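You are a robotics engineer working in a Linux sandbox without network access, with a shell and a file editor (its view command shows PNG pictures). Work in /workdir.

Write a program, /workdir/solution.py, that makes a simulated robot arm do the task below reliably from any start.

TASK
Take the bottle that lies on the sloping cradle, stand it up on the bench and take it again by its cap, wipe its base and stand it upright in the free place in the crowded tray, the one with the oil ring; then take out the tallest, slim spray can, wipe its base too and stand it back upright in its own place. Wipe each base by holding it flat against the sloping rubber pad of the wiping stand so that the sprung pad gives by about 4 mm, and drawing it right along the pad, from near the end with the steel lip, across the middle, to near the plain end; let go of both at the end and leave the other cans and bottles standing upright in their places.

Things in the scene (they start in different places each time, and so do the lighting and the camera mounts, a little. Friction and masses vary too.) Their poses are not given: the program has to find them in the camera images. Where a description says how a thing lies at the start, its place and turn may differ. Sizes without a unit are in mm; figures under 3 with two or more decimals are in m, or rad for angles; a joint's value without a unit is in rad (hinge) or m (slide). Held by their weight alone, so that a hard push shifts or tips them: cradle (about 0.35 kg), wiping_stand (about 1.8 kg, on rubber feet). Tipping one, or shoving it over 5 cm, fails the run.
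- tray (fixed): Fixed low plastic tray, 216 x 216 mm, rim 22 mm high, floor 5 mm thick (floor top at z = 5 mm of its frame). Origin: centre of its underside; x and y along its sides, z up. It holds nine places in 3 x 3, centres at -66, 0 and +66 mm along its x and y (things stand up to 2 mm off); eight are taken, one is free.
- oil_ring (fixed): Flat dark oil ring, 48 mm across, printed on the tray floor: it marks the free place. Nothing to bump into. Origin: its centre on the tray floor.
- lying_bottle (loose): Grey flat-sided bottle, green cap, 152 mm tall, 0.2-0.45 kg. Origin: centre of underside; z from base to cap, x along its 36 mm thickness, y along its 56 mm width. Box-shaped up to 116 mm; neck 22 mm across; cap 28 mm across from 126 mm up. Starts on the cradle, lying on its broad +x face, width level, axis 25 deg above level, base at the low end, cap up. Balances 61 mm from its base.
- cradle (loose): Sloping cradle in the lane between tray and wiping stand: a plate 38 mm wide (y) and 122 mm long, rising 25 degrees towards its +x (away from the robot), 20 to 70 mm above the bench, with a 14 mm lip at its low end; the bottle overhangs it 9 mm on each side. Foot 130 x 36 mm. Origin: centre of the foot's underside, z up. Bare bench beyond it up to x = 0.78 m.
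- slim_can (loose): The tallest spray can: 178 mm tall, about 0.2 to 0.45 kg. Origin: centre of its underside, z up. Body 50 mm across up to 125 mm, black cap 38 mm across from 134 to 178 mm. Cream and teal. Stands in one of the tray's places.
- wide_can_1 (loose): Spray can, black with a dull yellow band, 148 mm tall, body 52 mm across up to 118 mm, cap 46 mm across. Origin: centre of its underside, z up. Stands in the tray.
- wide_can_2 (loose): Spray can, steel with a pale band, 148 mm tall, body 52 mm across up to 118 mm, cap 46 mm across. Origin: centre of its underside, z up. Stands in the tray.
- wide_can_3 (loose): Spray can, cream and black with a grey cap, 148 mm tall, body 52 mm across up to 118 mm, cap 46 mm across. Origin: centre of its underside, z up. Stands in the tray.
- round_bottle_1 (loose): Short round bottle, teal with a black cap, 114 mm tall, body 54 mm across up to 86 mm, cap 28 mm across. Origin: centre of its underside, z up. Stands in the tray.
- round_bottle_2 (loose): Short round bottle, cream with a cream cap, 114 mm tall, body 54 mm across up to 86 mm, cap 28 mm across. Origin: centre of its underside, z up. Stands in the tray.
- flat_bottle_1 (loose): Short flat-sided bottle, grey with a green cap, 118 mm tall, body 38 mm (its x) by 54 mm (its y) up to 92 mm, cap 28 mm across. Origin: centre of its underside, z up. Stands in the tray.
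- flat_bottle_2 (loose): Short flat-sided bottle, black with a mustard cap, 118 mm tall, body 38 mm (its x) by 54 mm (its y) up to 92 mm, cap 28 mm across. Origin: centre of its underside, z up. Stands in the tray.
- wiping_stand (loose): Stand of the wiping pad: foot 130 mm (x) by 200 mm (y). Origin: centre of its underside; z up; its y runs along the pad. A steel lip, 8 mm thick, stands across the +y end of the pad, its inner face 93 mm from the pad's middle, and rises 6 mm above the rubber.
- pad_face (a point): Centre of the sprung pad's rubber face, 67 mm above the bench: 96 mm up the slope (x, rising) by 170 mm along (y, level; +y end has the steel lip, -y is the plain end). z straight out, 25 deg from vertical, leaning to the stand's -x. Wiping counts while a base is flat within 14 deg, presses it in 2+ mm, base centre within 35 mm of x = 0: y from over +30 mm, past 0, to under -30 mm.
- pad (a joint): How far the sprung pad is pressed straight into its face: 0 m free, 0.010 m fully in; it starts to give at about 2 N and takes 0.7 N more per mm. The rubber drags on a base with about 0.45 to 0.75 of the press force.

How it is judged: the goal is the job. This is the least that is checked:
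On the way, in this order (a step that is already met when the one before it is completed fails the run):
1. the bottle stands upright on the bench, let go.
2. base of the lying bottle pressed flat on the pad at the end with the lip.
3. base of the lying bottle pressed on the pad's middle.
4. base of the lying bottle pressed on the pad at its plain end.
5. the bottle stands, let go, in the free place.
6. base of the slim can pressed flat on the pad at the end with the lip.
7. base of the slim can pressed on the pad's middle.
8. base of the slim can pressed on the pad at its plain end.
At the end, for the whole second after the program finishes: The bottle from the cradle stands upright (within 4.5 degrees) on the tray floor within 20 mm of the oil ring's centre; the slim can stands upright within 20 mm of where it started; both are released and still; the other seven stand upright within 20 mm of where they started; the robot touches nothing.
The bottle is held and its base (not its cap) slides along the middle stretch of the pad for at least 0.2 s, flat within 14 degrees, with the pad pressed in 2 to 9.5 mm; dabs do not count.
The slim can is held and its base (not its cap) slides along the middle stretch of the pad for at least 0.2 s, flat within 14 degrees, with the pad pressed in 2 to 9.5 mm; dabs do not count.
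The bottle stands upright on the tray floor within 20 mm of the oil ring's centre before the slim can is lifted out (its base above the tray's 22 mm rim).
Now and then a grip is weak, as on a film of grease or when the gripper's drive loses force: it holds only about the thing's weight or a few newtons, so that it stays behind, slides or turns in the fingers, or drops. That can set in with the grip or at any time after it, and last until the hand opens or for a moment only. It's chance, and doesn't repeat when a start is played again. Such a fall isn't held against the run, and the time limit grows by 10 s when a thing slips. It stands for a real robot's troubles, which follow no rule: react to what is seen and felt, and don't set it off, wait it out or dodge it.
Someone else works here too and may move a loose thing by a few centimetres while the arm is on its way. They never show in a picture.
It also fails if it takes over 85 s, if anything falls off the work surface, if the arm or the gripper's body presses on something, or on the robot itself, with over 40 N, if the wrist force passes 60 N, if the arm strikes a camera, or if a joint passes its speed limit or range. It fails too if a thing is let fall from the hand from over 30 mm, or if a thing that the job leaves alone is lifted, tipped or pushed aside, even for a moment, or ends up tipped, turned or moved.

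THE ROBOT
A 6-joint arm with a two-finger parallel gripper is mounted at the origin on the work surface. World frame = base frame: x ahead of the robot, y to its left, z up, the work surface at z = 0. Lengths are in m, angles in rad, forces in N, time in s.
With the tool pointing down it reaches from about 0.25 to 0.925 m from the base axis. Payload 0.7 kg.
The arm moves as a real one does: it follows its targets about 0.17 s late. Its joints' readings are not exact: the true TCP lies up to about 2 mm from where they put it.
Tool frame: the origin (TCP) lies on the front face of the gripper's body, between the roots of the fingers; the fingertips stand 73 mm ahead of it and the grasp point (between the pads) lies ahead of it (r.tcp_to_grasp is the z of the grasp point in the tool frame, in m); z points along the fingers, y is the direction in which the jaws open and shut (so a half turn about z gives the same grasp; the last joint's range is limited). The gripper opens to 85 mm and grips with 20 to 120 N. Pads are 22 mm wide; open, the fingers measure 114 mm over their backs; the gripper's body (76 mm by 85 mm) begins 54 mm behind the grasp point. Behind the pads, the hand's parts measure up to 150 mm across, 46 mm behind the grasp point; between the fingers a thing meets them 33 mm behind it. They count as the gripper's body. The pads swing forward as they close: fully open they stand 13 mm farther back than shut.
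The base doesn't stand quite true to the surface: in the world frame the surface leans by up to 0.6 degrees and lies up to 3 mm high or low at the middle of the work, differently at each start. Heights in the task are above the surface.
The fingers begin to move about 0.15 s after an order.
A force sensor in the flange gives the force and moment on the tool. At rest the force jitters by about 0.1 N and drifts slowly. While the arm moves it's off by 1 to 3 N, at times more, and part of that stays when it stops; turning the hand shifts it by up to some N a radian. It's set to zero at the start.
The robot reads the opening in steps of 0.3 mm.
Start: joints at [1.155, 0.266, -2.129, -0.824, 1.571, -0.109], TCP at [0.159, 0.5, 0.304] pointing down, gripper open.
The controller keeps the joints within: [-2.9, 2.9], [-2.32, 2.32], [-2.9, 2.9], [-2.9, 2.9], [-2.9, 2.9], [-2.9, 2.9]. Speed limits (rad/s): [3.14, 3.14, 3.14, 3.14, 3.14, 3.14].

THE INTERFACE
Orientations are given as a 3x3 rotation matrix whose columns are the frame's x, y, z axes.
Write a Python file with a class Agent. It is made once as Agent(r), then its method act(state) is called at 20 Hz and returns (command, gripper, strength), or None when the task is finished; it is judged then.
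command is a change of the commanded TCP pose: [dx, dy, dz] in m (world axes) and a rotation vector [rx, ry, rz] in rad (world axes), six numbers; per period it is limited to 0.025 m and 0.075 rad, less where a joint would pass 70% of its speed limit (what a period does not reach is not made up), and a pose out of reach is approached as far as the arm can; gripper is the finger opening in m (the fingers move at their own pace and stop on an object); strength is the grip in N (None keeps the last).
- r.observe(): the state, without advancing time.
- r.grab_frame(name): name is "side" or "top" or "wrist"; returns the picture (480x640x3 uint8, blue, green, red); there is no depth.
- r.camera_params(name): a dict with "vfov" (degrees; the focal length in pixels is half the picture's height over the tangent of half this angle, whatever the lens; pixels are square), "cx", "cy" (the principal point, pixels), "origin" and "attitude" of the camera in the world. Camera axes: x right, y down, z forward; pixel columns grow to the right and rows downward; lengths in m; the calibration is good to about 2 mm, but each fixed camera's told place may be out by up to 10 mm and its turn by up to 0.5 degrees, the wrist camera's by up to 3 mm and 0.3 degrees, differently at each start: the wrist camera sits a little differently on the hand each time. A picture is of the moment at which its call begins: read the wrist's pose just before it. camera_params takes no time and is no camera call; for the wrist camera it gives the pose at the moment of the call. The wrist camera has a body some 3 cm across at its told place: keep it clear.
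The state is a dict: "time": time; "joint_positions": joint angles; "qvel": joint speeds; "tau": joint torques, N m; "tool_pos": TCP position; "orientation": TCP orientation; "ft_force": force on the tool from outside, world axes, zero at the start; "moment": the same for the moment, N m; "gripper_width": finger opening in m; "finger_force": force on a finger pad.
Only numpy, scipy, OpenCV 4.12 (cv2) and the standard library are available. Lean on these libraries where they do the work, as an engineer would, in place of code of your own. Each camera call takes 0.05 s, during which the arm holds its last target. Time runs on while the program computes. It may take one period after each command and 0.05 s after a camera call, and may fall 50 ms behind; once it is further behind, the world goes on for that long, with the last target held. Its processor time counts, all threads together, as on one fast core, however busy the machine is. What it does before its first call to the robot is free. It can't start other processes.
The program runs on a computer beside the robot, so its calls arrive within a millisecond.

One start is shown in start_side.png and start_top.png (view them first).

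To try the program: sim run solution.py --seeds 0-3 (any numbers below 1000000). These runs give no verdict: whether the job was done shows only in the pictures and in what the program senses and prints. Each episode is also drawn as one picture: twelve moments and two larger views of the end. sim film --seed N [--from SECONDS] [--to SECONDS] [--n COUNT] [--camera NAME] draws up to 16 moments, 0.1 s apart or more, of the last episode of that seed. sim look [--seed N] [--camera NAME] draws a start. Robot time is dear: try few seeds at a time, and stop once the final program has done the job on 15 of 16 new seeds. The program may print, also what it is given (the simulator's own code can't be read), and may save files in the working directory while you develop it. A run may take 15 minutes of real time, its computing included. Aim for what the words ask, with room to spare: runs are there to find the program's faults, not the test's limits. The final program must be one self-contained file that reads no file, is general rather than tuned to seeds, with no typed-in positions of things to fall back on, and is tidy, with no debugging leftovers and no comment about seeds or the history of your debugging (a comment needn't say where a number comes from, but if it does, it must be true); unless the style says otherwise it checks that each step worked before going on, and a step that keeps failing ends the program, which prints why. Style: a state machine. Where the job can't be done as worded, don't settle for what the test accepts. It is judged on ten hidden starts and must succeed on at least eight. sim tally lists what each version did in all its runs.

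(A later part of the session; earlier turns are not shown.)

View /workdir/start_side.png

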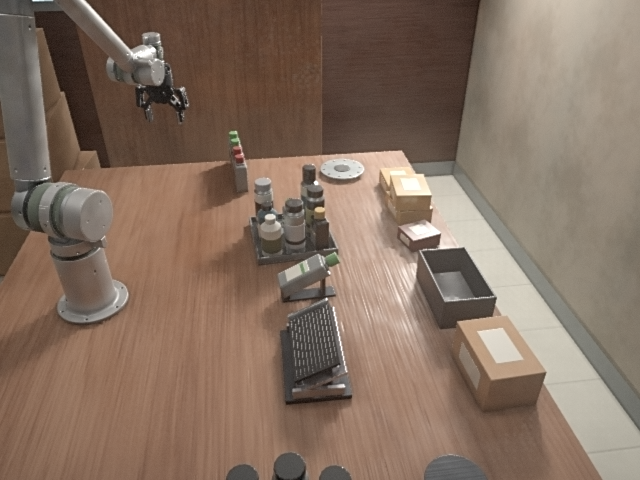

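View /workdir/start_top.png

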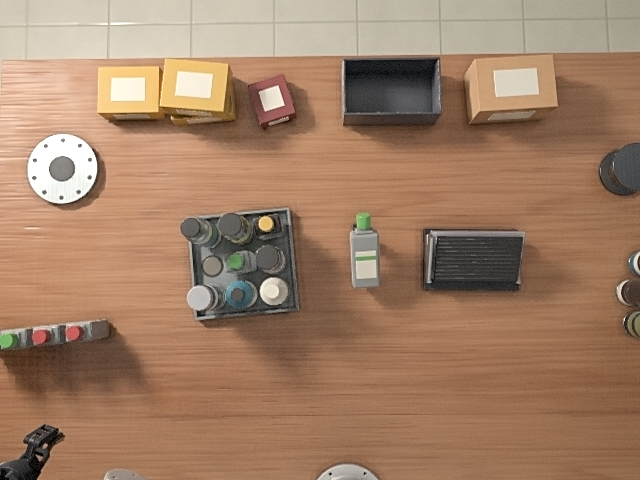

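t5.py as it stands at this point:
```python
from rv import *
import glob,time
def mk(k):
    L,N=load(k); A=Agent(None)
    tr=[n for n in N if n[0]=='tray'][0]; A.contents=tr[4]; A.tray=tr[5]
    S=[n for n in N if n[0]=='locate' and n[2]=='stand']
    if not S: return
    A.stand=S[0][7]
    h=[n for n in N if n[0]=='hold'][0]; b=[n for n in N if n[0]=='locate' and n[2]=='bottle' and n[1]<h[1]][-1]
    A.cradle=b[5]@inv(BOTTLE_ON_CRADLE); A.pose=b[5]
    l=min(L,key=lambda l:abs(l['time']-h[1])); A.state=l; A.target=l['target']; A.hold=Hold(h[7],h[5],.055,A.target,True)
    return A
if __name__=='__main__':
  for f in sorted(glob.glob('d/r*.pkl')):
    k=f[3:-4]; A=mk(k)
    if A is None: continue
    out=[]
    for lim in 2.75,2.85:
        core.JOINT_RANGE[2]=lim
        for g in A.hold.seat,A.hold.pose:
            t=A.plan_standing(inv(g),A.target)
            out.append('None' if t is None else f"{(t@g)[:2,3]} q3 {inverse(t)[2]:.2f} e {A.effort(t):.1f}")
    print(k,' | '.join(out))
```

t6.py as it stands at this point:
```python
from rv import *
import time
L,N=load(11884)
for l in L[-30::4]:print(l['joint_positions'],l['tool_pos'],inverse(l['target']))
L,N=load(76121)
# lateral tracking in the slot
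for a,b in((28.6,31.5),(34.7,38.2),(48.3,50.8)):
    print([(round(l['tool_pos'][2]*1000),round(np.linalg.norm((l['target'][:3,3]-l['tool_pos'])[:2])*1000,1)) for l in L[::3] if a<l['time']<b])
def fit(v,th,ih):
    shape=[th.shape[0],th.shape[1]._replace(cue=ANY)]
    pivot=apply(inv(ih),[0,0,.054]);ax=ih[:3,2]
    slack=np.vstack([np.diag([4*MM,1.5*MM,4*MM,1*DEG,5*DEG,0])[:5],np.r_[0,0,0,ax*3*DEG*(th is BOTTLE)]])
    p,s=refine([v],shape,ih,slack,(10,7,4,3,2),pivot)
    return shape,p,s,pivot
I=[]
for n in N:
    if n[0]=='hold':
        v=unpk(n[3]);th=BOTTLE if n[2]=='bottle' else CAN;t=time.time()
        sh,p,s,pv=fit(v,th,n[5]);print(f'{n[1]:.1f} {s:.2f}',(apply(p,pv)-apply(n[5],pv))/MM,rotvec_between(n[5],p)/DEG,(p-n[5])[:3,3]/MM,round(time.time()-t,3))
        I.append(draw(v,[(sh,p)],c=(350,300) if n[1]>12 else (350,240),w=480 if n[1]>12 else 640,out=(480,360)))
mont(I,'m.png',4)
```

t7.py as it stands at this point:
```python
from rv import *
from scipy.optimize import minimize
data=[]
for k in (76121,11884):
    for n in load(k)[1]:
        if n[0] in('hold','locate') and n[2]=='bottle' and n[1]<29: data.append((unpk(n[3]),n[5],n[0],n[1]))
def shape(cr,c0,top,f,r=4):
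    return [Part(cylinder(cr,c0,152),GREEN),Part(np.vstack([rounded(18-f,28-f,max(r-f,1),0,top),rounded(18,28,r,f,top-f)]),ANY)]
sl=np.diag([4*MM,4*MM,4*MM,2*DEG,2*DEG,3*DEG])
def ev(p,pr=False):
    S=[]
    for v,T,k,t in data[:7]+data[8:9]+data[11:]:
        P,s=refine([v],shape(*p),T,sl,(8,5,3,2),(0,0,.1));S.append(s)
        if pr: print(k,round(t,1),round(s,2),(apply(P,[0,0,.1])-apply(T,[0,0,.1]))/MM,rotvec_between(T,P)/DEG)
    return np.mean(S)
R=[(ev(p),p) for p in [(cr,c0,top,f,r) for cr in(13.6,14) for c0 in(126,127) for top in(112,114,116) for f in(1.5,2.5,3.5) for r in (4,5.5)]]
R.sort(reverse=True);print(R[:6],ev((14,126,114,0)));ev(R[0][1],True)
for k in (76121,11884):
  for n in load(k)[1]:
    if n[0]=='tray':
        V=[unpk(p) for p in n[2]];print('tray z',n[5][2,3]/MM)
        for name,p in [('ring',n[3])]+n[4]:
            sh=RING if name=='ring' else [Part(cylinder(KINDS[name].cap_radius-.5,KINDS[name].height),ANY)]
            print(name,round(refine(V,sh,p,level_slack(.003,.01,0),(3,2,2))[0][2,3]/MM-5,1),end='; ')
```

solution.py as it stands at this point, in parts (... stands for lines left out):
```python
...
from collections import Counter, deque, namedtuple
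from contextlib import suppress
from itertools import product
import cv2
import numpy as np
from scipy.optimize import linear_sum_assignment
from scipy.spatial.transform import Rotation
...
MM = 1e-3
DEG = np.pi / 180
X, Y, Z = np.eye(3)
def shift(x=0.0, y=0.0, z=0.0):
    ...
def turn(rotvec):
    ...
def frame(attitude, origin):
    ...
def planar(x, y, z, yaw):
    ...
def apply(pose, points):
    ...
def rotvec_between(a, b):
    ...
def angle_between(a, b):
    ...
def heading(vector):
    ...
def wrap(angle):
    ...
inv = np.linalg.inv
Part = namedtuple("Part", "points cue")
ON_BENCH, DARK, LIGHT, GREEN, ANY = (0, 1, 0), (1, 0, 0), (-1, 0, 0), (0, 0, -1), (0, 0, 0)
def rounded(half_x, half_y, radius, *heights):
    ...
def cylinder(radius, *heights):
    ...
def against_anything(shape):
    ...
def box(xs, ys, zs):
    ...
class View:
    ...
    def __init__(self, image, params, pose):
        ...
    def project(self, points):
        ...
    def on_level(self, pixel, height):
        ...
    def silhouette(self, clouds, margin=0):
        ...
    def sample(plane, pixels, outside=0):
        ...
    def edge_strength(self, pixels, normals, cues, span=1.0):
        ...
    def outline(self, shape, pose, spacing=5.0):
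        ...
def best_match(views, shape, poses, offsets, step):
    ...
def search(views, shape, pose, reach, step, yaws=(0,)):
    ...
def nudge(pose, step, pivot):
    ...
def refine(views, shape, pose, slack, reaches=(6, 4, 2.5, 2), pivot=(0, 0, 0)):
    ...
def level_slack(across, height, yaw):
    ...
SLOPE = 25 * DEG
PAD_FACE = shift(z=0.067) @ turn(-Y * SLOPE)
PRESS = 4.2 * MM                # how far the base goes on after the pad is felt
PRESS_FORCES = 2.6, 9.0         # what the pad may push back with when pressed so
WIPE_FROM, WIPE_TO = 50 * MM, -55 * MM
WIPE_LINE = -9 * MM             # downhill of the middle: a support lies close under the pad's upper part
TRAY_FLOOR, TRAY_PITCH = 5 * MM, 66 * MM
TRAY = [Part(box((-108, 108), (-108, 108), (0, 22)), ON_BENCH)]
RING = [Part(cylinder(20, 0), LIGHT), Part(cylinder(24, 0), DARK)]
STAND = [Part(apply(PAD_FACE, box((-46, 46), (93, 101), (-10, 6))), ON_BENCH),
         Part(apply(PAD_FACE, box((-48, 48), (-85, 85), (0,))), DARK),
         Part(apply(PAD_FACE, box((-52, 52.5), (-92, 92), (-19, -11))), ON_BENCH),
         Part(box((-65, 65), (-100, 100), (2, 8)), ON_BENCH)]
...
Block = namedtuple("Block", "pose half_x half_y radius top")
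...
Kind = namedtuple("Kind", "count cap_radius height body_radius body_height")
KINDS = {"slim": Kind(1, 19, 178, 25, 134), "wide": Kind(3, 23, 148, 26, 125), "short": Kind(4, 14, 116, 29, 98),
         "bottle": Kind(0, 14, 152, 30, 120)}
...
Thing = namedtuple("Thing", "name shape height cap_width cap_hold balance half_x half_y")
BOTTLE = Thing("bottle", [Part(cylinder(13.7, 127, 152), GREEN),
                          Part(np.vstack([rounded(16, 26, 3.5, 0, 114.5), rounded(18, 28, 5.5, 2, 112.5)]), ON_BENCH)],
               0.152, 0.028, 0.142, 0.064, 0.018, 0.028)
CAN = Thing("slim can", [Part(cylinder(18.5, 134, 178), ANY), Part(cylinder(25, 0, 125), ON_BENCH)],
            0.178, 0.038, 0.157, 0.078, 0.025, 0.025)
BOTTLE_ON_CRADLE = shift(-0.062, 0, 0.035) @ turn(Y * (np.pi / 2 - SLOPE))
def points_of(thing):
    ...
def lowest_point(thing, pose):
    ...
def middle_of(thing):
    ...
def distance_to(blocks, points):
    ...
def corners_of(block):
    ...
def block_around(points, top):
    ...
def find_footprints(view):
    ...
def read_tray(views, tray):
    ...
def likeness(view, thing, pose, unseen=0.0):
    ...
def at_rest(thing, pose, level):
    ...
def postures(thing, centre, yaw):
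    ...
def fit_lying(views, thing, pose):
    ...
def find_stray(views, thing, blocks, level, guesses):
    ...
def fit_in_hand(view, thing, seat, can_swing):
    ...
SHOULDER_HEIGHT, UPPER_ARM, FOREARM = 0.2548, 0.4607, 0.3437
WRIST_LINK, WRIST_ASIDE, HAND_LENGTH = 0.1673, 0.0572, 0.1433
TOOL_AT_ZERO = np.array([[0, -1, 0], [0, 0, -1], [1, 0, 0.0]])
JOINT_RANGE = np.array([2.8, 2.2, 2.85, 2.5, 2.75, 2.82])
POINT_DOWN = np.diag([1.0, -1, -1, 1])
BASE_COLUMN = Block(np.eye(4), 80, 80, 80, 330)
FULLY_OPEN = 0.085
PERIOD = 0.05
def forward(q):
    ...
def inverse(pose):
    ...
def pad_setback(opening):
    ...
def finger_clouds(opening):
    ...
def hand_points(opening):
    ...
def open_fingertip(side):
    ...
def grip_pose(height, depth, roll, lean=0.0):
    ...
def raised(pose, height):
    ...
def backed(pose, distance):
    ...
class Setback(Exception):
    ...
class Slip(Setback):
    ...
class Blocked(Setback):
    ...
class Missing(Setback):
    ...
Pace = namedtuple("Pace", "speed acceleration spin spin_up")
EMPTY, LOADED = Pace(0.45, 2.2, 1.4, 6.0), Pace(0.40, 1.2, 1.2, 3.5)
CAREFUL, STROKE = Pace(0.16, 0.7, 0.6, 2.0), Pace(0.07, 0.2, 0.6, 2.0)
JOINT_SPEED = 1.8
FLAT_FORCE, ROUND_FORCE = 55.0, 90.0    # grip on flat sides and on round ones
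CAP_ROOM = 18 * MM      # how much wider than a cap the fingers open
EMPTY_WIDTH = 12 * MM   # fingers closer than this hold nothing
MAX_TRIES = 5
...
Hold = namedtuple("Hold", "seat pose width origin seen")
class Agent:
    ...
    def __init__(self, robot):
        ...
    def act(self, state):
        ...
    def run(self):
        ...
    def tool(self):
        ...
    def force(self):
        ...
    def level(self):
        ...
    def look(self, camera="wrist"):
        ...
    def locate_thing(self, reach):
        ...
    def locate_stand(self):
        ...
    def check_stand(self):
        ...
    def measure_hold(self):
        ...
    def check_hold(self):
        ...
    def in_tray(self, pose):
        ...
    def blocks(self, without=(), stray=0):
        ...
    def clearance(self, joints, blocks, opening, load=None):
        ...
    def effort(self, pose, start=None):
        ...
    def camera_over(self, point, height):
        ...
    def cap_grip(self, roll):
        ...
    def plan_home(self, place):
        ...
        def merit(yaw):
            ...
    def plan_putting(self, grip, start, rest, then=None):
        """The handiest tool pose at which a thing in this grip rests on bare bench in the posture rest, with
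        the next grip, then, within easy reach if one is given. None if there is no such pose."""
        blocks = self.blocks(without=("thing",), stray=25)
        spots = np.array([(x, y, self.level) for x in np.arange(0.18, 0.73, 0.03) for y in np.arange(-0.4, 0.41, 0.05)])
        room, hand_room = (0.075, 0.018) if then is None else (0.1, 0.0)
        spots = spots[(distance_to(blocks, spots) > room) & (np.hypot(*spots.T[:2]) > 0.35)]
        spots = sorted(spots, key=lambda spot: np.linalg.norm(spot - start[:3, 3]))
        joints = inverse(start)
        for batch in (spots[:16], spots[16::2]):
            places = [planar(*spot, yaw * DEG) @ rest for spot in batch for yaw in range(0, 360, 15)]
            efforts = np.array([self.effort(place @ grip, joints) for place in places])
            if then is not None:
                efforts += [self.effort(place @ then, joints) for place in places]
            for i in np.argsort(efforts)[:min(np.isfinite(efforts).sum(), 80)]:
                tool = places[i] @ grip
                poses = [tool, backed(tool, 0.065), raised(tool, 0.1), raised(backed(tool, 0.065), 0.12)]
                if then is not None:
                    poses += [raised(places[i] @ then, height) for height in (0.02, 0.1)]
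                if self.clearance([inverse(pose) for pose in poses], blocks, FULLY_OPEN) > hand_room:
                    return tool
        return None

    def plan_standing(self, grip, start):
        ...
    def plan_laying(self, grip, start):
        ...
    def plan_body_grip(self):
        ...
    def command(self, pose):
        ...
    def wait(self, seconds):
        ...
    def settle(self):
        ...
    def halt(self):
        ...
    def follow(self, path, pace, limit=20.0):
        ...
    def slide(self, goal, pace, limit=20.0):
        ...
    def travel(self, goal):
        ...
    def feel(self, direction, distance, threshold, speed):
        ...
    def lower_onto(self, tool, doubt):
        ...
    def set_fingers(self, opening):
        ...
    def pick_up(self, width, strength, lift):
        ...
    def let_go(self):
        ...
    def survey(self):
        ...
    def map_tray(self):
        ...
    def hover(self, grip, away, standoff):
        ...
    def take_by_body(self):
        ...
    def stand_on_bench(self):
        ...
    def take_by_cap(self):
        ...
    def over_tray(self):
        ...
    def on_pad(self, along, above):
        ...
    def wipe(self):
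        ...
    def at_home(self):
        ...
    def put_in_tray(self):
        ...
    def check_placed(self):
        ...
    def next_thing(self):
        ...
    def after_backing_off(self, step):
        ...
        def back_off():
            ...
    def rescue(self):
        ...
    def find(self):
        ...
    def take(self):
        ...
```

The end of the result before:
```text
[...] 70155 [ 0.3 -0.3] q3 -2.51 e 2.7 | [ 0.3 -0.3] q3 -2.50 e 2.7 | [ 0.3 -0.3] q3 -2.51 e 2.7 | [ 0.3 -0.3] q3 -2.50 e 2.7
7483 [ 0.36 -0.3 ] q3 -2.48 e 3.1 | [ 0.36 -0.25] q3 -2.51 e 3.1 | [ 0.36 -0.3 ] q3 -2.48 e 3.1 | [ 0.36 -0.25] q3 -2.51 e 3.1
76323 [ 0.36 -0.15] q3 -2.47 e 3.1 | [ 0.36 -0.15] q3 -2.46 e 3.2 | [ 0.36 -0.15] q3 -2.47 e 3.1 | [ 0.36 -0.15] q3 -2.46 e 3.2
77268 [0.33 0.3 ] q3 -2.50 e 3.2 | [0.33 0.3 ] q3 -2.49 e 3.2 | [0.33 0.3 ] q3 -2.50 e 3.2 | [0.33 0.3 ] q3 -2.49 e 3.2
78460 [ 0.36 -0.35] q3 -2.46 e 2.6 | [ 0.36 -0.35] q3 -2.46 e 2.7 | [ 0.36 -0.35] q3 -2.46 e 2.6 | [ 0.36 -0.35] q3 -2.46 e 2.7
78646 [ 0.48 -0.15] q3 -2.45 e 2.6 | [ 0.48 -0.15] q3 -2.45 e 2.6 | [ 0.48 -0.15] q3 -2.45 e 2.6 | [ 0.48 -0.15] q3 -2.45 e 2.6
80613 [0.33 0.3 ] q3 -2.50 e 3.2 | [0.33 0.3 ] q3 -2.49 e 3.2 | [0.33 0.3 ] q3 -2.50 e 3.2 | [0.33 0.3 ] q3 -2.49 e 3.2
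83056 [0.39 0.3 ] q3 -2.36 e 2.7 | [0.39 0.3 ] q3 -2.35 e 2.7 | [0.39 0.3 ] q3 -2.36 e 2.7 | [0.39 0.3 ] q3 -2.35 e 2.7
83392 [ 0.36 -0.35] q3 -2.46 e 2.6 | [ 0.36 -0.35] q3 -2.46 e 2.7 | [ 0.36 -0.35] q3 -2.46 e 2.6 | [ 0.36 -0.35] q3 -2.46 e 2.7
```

```bash
cd /workdir && cat > t6.py <<'E'
from t5 import *
A=mk(45365); print(A.stand[:2,3],A.cradle[:2,3],A.tray[:2,3],[(b.pose[:2,3],b.half_x,b.half_y) for b in A.clutter])
grip=inv(A.hold.pose); blocks=A.blocks(without=("thing",),stray=25)
spots=np.array([(x,y,A.level) for x in np.arange(.12,.73,.03) for y in np.arange(-.55,.56,.05)])
spots=spots[(distance_to(blocks,spots)>.075)&(np.hypot(*spots.T[:2])>.3)]
j=inverse(A.target); R=[]
for s in spots:
  for yaw in range(0,360,15):
    tool=planar(*s,yaw*DEG)@grip; e=A.effort(tool,j)
    if np.isfinite(e):
        c=A.clearance([inverse(p) for p in (tool,backed(tool,.065),raised(tool,.1),raised(backed(tool,.065),.12))],blocks,FULLY_OPEN)
        R.append((e,*s[:2],yaw,c*1000,np.hypot(*s[:2]),*inverse(tool)[[2,4]]))
R=np.array(sorted(R)); print(len(R)); print(R[R[:,4]>18][:40]); print((R[:,4]>18).sum())
E
python3 t6.py
```

```text
[0.49 0.12] [ 0.47 -0.1 ] [ 0.45 -0.36] []
2481
[[  2.3    0.39  -0.55   0.    25.27   0.67  -1.92   2.64]
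 [  2.34   0.63   0.45 330.    19.47   0.77  -1.49   0.51]
 [  2.37   0.21   0.55 120.    22.46   0.59  -2.18   2.64]
 [  2.39   0.24   0.55 120.    32.7    0.6   -2.15   2.66]
 [  2.42   0.36  -0.55   0.    38.12   0.66  -1.98   2.67]
 [  2.43   0.66   0.5  330.    23.81   0.83  -1.28   0.5 ]
 [  2.43   0.6    0.45 330.    26.48   0.75  -1.58   0.49]
 [  2.46   0.54   0.4  330.    18.43   0.67  -1.84   0.49]
 [  2.47   0.27   0.55 120.    31.73   0.61  -2.12   2.67]
 [  2.48   0.21   0.5  120.    42.22   0.54  -2.33   2.67]
 [  2.5    0.24  -0.55 345.    22.71   0.6   -2.15   2.64]
 [  2.5    0.63   0.5  330.    30.75   0.8   -1.38   0.49]
 [  2.51   0.48   0.35 330.    34.57   0.59  -2.07   0.48]
 [  2.51   0.24  -0.5  345.    22.48   0.55  -2.28   2.64]
 [  2.52   0.57   0.45 330.    34.58   0.73  -1.66   0.48]
 [  2.54   0.51  -0.55  15.    32.66   0.75  -1.68   2.68]
 [  2.56   0.51   0.4  330.    28.11   0.65  -1.92   0.47]
 [  2.58   0.6    0.5  330.    38.68   0.78  -1.47   0.47]
 [  2.59   0.3    0.4  105.    33.78   0.5   -2.46   2.68]
 [  2.59   0.33  -0.55   0.    50.59   0.64  -2.04   2.69]
 [  2.6    0.54   0.45 330.    43.94   0.7   -1.74   0.47]
 [  2.61   0.24   0.5  120.    38.87   0.55  -2.3    2.69]
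 [  2.62   0.45   0.35 330.    46.46   0.57  -2.15   0.46]
 [  2.64   0.66   0.55 330.    34.59   0.86  -1.15   0.48]
 [  2.65   0.57   0.5  330.    47.69   0.76  -1.56   0.46]
 [  2.66   0.63   0.55 330.    42.3    0.84  -1.25   0.47]
 [  2.67   0.48   0.4  330.    42.46   0.62  -1.99   0.46]
 [  2.67   0.48  -0.55  15.    41.59   0.73  -1.75   2.7 ]
 [  2.67   0.21  -0.55 345.    37.71   0.59  -2.19   2.67]
 [  2.7    0.45   0.55 345.    23.64   0.71  -1.71   0.5 ]
 [  2.7    0.42   0.5  345.    24.22   0.65  -1.89   0.5 ]
 [  2.71   0.27   0.5  120.    38.87   0.57  -2.27   2.7 ]
 [  2.71   0.21  -0.5  345.    39.24   0.54  -2.33   2.67]
 [  2.71   0.39   0.45 345.    24.93   0.6   -2.06   0.5 ]
 [  2.71   0.51   0.45 330.    52.36   0.68  -1.82   0.45]
 [  2.72   0.12   0.55 135.    61.96   0.56  -2.28   2.69]
 [  2.72   0.69   0.55 330.    27.75   0.88  -1.03   0.49]
 [  2.73   0.36   0.4  345.    25.82   0.54  -2.22   0.5 ]
 [  2.74   0.6    0.55 330.    50.97   0.81  -1.34   0.46]
 [  2.76   0.3   -0.55   0.    60.58   0.63  -2.09   2.7 ]]
968
```

```bash
cd /workdir && sed 's/np.isfinite(efforts).sum(), 80)/np.isfinite(efforts).sum(), CUT)/' core.py > core2.py && cat > t7.py <<'E'
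from t5 import *
import core2
for k in 45365,46148,40917,6771:
  A=mk(k); A.__class__=core2.Agent; A.thing=core2.BOTTLE
  for cut in 80,150,250,2000:
    core2.CUT=cut; t0=time.process_time(); t=A.plan_standing(inv(A.hold.pose),A.target)
    print(k,cut,None if t is None else ((t@A.hold.pose)[:2,3],inverse(t),round(A.effort(t),1)),round(time.process_time()-t0,2))
E
python3 t7.py
```

```text
45365 80 None 0.55
45365 150 (array([ 0.63, -0.25]), array([-0.19,  0.99, -1.77, -1.05,  0.44,  1.72]), np.float64(3.2)) 0.32
45365 250 (array([ 0.63, -0.25]), array([-0.19,  0.99, -1.77, -1.05,  0.44,  1.72]), np.float64(3.2)) 0.32
45365 2000 (array([ 0.63, -0.25]), array([-0.19,  0.99, -1.77, -1.05,  0.44,  1.72]), np.float64(3.2)) 0.31
46148 80 (array([0.36, 0.25]), array([ 0.9 ,  0.96, -2.48, -1.64,  0.46,  1.82]), np.float64(3.4)) 0.27
46148 150 (array([0.36, 0.25]), array([ 0.9 ,  0.96, -2.48, -1.64,  0.46,  1.82]), np.float64(3.4)) 0.26
46148 250 (array([0.36, 0.25]), array([ 0.9 ,  0.96, -2.48, -1.64,  0.46,  1.82]), np.float64(3.4)) 0.27
46148 2000 (array([0.36, 0.25]), array([ 0.9 ,  0.96, -2.48, -1.64,  0.46,  1.82]), np.float64(3.4)) 0.26
40917 80 (array([ 0.33, -0.25]), array([-1.22,  0.71, -2.41, -0.78,  2.55, -2.44]), np.float64(3.4)) 0.22
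40917 150 (array([ 0.33, -0.25]), array([-1.22,  0.71, -2.41, -0.78,  2.55, -2.44]), np.float64(3.4)) 0.19
40917 250 (array([ 0.33, -0.25]), array([-1.22,  0.71, -2.41, -0.78,  2.55, -2.44]), np.float64(3.4)) 0.17
40917 2000 (array([ 0.33, -0.25]), array([-1.22,  0.71, -2.41, -0.78,  2.55, -2.44]), np.float64(3.4)) 0.17
6771 80 (array([0.33, 0.3 ]), array([ 1.03,  1.15, -2.49, -2.11,  0.42,  1.52]), np.float64(3.3)) 0.23
6771 150 (array([0.33, 0.3 ]), array([ 1.03,  1.15, -2.49, -2.11,  0.42,  1.52]), np.float64(3.3)) 0.23
6771 250 (array([0.33, 0.3 ]), array([ 1.03,  1.15, -2.49, -2.11,  0.42,  1.52]), np.float64(3.3)) 0.23
6771 2000 (array([0.33, 0.3 ]), array([ 1.03,  1.15, -2.49, -2.11,  0.42,  1.52]), np.float64(3.3)) 0.23
```

```bash
cd /workdir && sim run solution.py --seeds 200-207 2>&1 | tee final3.log | grep -v drawn | cut -c1-220; python3 -c "
import cv2,numpy as np,glob
c=[cv2.resize(cv2.imread(glob.glob(f'pics/film_*_{s}.png')[0])[675:],None,fx=.75,fy=.75) for s in range(200,208)]
cv2.imwrite('m1.png',np.hstack([np.vstack(c[:4]),np.vstack(c[4:])]))"
```

View /workdir/m1.png

```text
seed 200: ran (55.93 s, 0.98 s of it while the program computed)
  peaks (forces smoothed over 0.04 s; joint_speed as a share of its limit): {'wrist_N': 9.64, 'joint_speed': 0.42}
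  printed:
    54.6 s: both are wiped and stand in their places.
seed 201: ran (53.13 s, 1.18 s of it while the program computed)
  peaks (forces smoothed over 0.04 s; joint_speed as a share of its limit): {'wrist_N': 9.48, 'joint_speed': 0.48}
  printed:
    51.8 s: both are wiped and stand in their places.
seed 202: ran (55.38 s, 1.53 s of it while the program computed)
  peaks (forces smoothed over 0.04 s; joint_speed as a share of its limit): {'wrist_N': 7.8, 'joint_speed': 0.52}
  printed:
    54.1 s: both are wiped and stand in their places.
seed 203: ran (54.28 s, 1.77 s of it while the program computed)
  peaks (forces smoothed over 0.04 s; joint_speed as a share of its limit): {'wrist_N': 9.69, 'joint_speed': 0.49}; upsets: ['wiping_stand was moved 23 mm at 8.9 s']
  printed:
    53.0 s: both are wiped and stand in their places.
seed 204: ran (52.47 s, 1.27 s of it while the program computed)
  peaks (forces smoothed over 0.04 s; joint_speed as a share of its limit): {'wrist_N': 8.56, 'joint_speed': 0.48}
  printed:
    51.2 s: both are wiped and stand in their places.
seed 205: ran (57.42 s, 1.77 s of it while the program computed)
  peaks (forces smoothed over 0.04 s; joint_speed as a share of its limit): {'wrist_N': 10.53, 'joint_speed': 0.48}; upsets: ['wiping_stand was moved 21 mm at 21.1 s']
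  printed:
    21.5 s, wipe (bottle): the wiping stand has moved by 21 mm
    56.1 s: both are wiped and stand in their places.
seed 206: ran (63.73 s, 1.98 s of it while the program computed)
  peaks (forces smoothed over 0.04 s; joint_speed as a share of its limit): {'wrist_N': 6.82, 'joint_speed': 0.45}; upsets: ['wiping_stand was moved 22 mm at 24.9 s']
  printed:
    27.3 s, wipe (bottle): the wiping stand has moved by 22 mm
    62.4 s: both are wiped and stand in their places.
seed 207: ran (56.05 s, 1.55 s of it while the program computed)
  peaks (forces smoothed over 0.04 s; joint_speed as a share of its limit): {'wrist_N': 8.34, 'joint_speed': 0.48}; upsets: ['wiping_stand was moved 16 mm at 3.9 s']
  printed:
    54.8 s: both are wiped and stand in their places.
8 run
```

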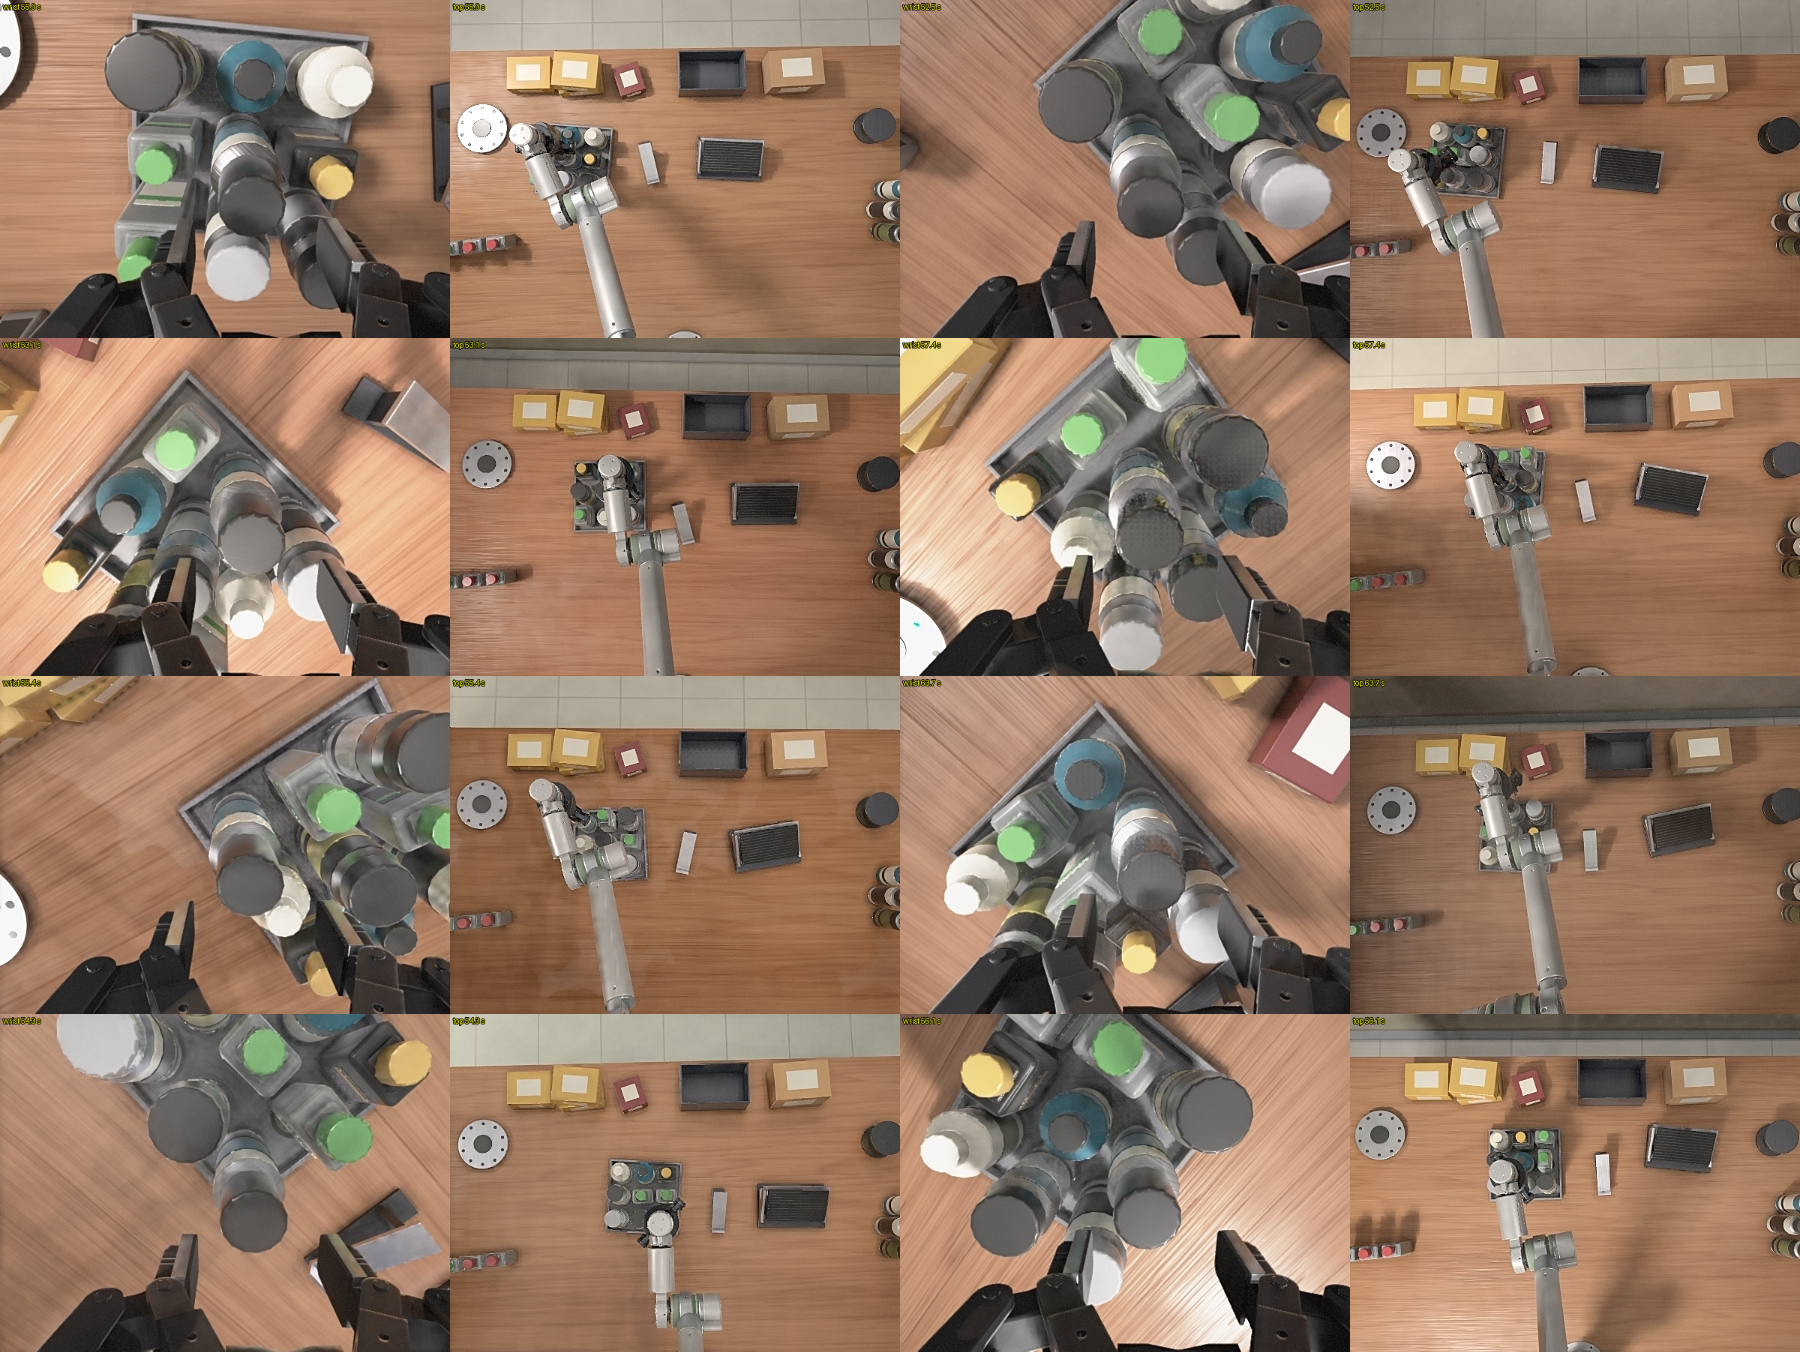

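```bash
cd /workdir && sim run solution.py --seeds 208-215 2>&1 | tee final4.log | grep -v drawn | cut -c1-220; python3 -c "
import cv2,numpy as np,glob
c=[cv2.resize(cv2.imread(glob.glob(f'pics/film_*_{s}.png')[0])[675:],None,fx=.75,fy=.75) for s in range(208,216)]
cv2.imwrite('m1.png',np.hstack([np.vstack(c[:4]),np.vstack(c[4:])]))"; sim tally solution.py | tail -3; sim film --seed 206 --from 22 --to 37 --n 16 --camera wrist
```

View /workdir/m1.png

```text
seed 208: ran (55.23 s, 1.13 s of it while the program computed)
  peaks (forces smoothed over 0.04 s; joint_speed as a share of its limit): {'wrist_N': 16.29, 'joint_speed': 0.47}
  printed:
    53.9 s: both are wiped and stand in their places.
seed 209: ran (53.38 s, 1.33 s of it while the program computed)
  peaks (forces smoothed over 0.04 s; joint_speed as a share of its limit): {'wrist_N': 9.82, 'joint_speed': 0.5}
  printed:
    52.1 s: both are wiped and stand in their places.
seed 210: ran (66.73 s, 1.63 s of it while the program computed)
  peaks (forces smoothed over 0.04 s; joint_speed as a share of its limit): {'wrist_N': 8.63, 'joint_speed': 0.42}; upsets: ['wiping_stand was moved 23 mm at 14.6 s']
  printed:
    7.0 s, take_by_body (bottle): the grip has lost its force
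    23.8 s, take_by_cap (bottle): the grip has lost its force
    65.4 s: both are wiped and stand in their places.
seed 211: ran (62.1 s, 1.65 s of it while the program computed)
  peaks (forces smoothed over 0.04 s; joint_speed as a share of its limit): {'wrist_N': 10.53, 'joint_speed': 0.5}; upsets: ['wiping_stand was moved 22 mm at 13.6 s']
  printed:
    6.5 s, stand_on_bench (bottle): the grip has lost its force
    60.8 s: both are wiped and stand in their places.
seed 212: ran (53.55 s, 1.0 s of it while the program computed)
  peaks (forces smoothed over 0.04 s; joint_speed as a share of its limit): {'wrist_N': 9.21, 'joint_speed': 0.39}
  printed:
    52.2 s: both are wiped and stand in their places.
seed 213: ran (54.98 s, 1.23 s of it while the program computed)
  peaks (forces smoothed over 0.04 s; joint_speed as a share of its limit): {'wrist_N': 6.57, 'joint_speed': 0.47}
  printed:
    53.7 s: both are wiped and stand in their places.
seed 214: ran (30.98 s, 1.23 s of it while the program computed)
  peaks (forces smoothed over 0.04 s; joint_speed as a share of its limit): {'wrist_N': 24.02, 'joint_speed': 0.47}; upsets: ['wiping_stand was moved 24 mm at 4.9 s']
  printed:
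    22.8 s, wipe (bottle): the wiping stand is not where it was expected
    24.5 s, wipe (bottle): the wiping stand is not where it was expected
    26.1 s, wipe (bottle): the wiping stand is not where it was expected
    27.8 s, wipe (bottle): the wiping stand is not where it was expected
    29.5 s, wipe (bottle): the wiping stand is not where it was expected
    Giving up: wipe (bottle) keeps failing: the wiping stand is not where it was expected.
seed 215: ran (53.81 s, 1.36 s of it while the program computed)
  peaks (forces smoothed over 0.04 s; joint_speed as a share of its limit): {'wrist_N': 28.39, 'joint_speed': 0.47}; upsets: ['wiping_stand was moved 25 mm at 4.6 s']
  printed:
    52.5 s: both are wiped and stand in their places.
8 run
version 11, solution.py: 16 runs, on seeds 100-115; peak wrist force 29 N, highest fall 0 mm, largest shift of a thing to be left alone 3 mm
version 12, dev.py: 3 runs, on seeds 105,110,115; peak wrist force 25 N, highest fall 0 mm, largest shift of a thing to be left alone 3 mm
version 13, solution.py as it stands: 16 runs, on seeds 200-215; peak wrist force 28 N, highest fall 0 mm, largest shift of a thing to be left alone 4 mm
picture: /workdir/pics/part_8_206.png
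```

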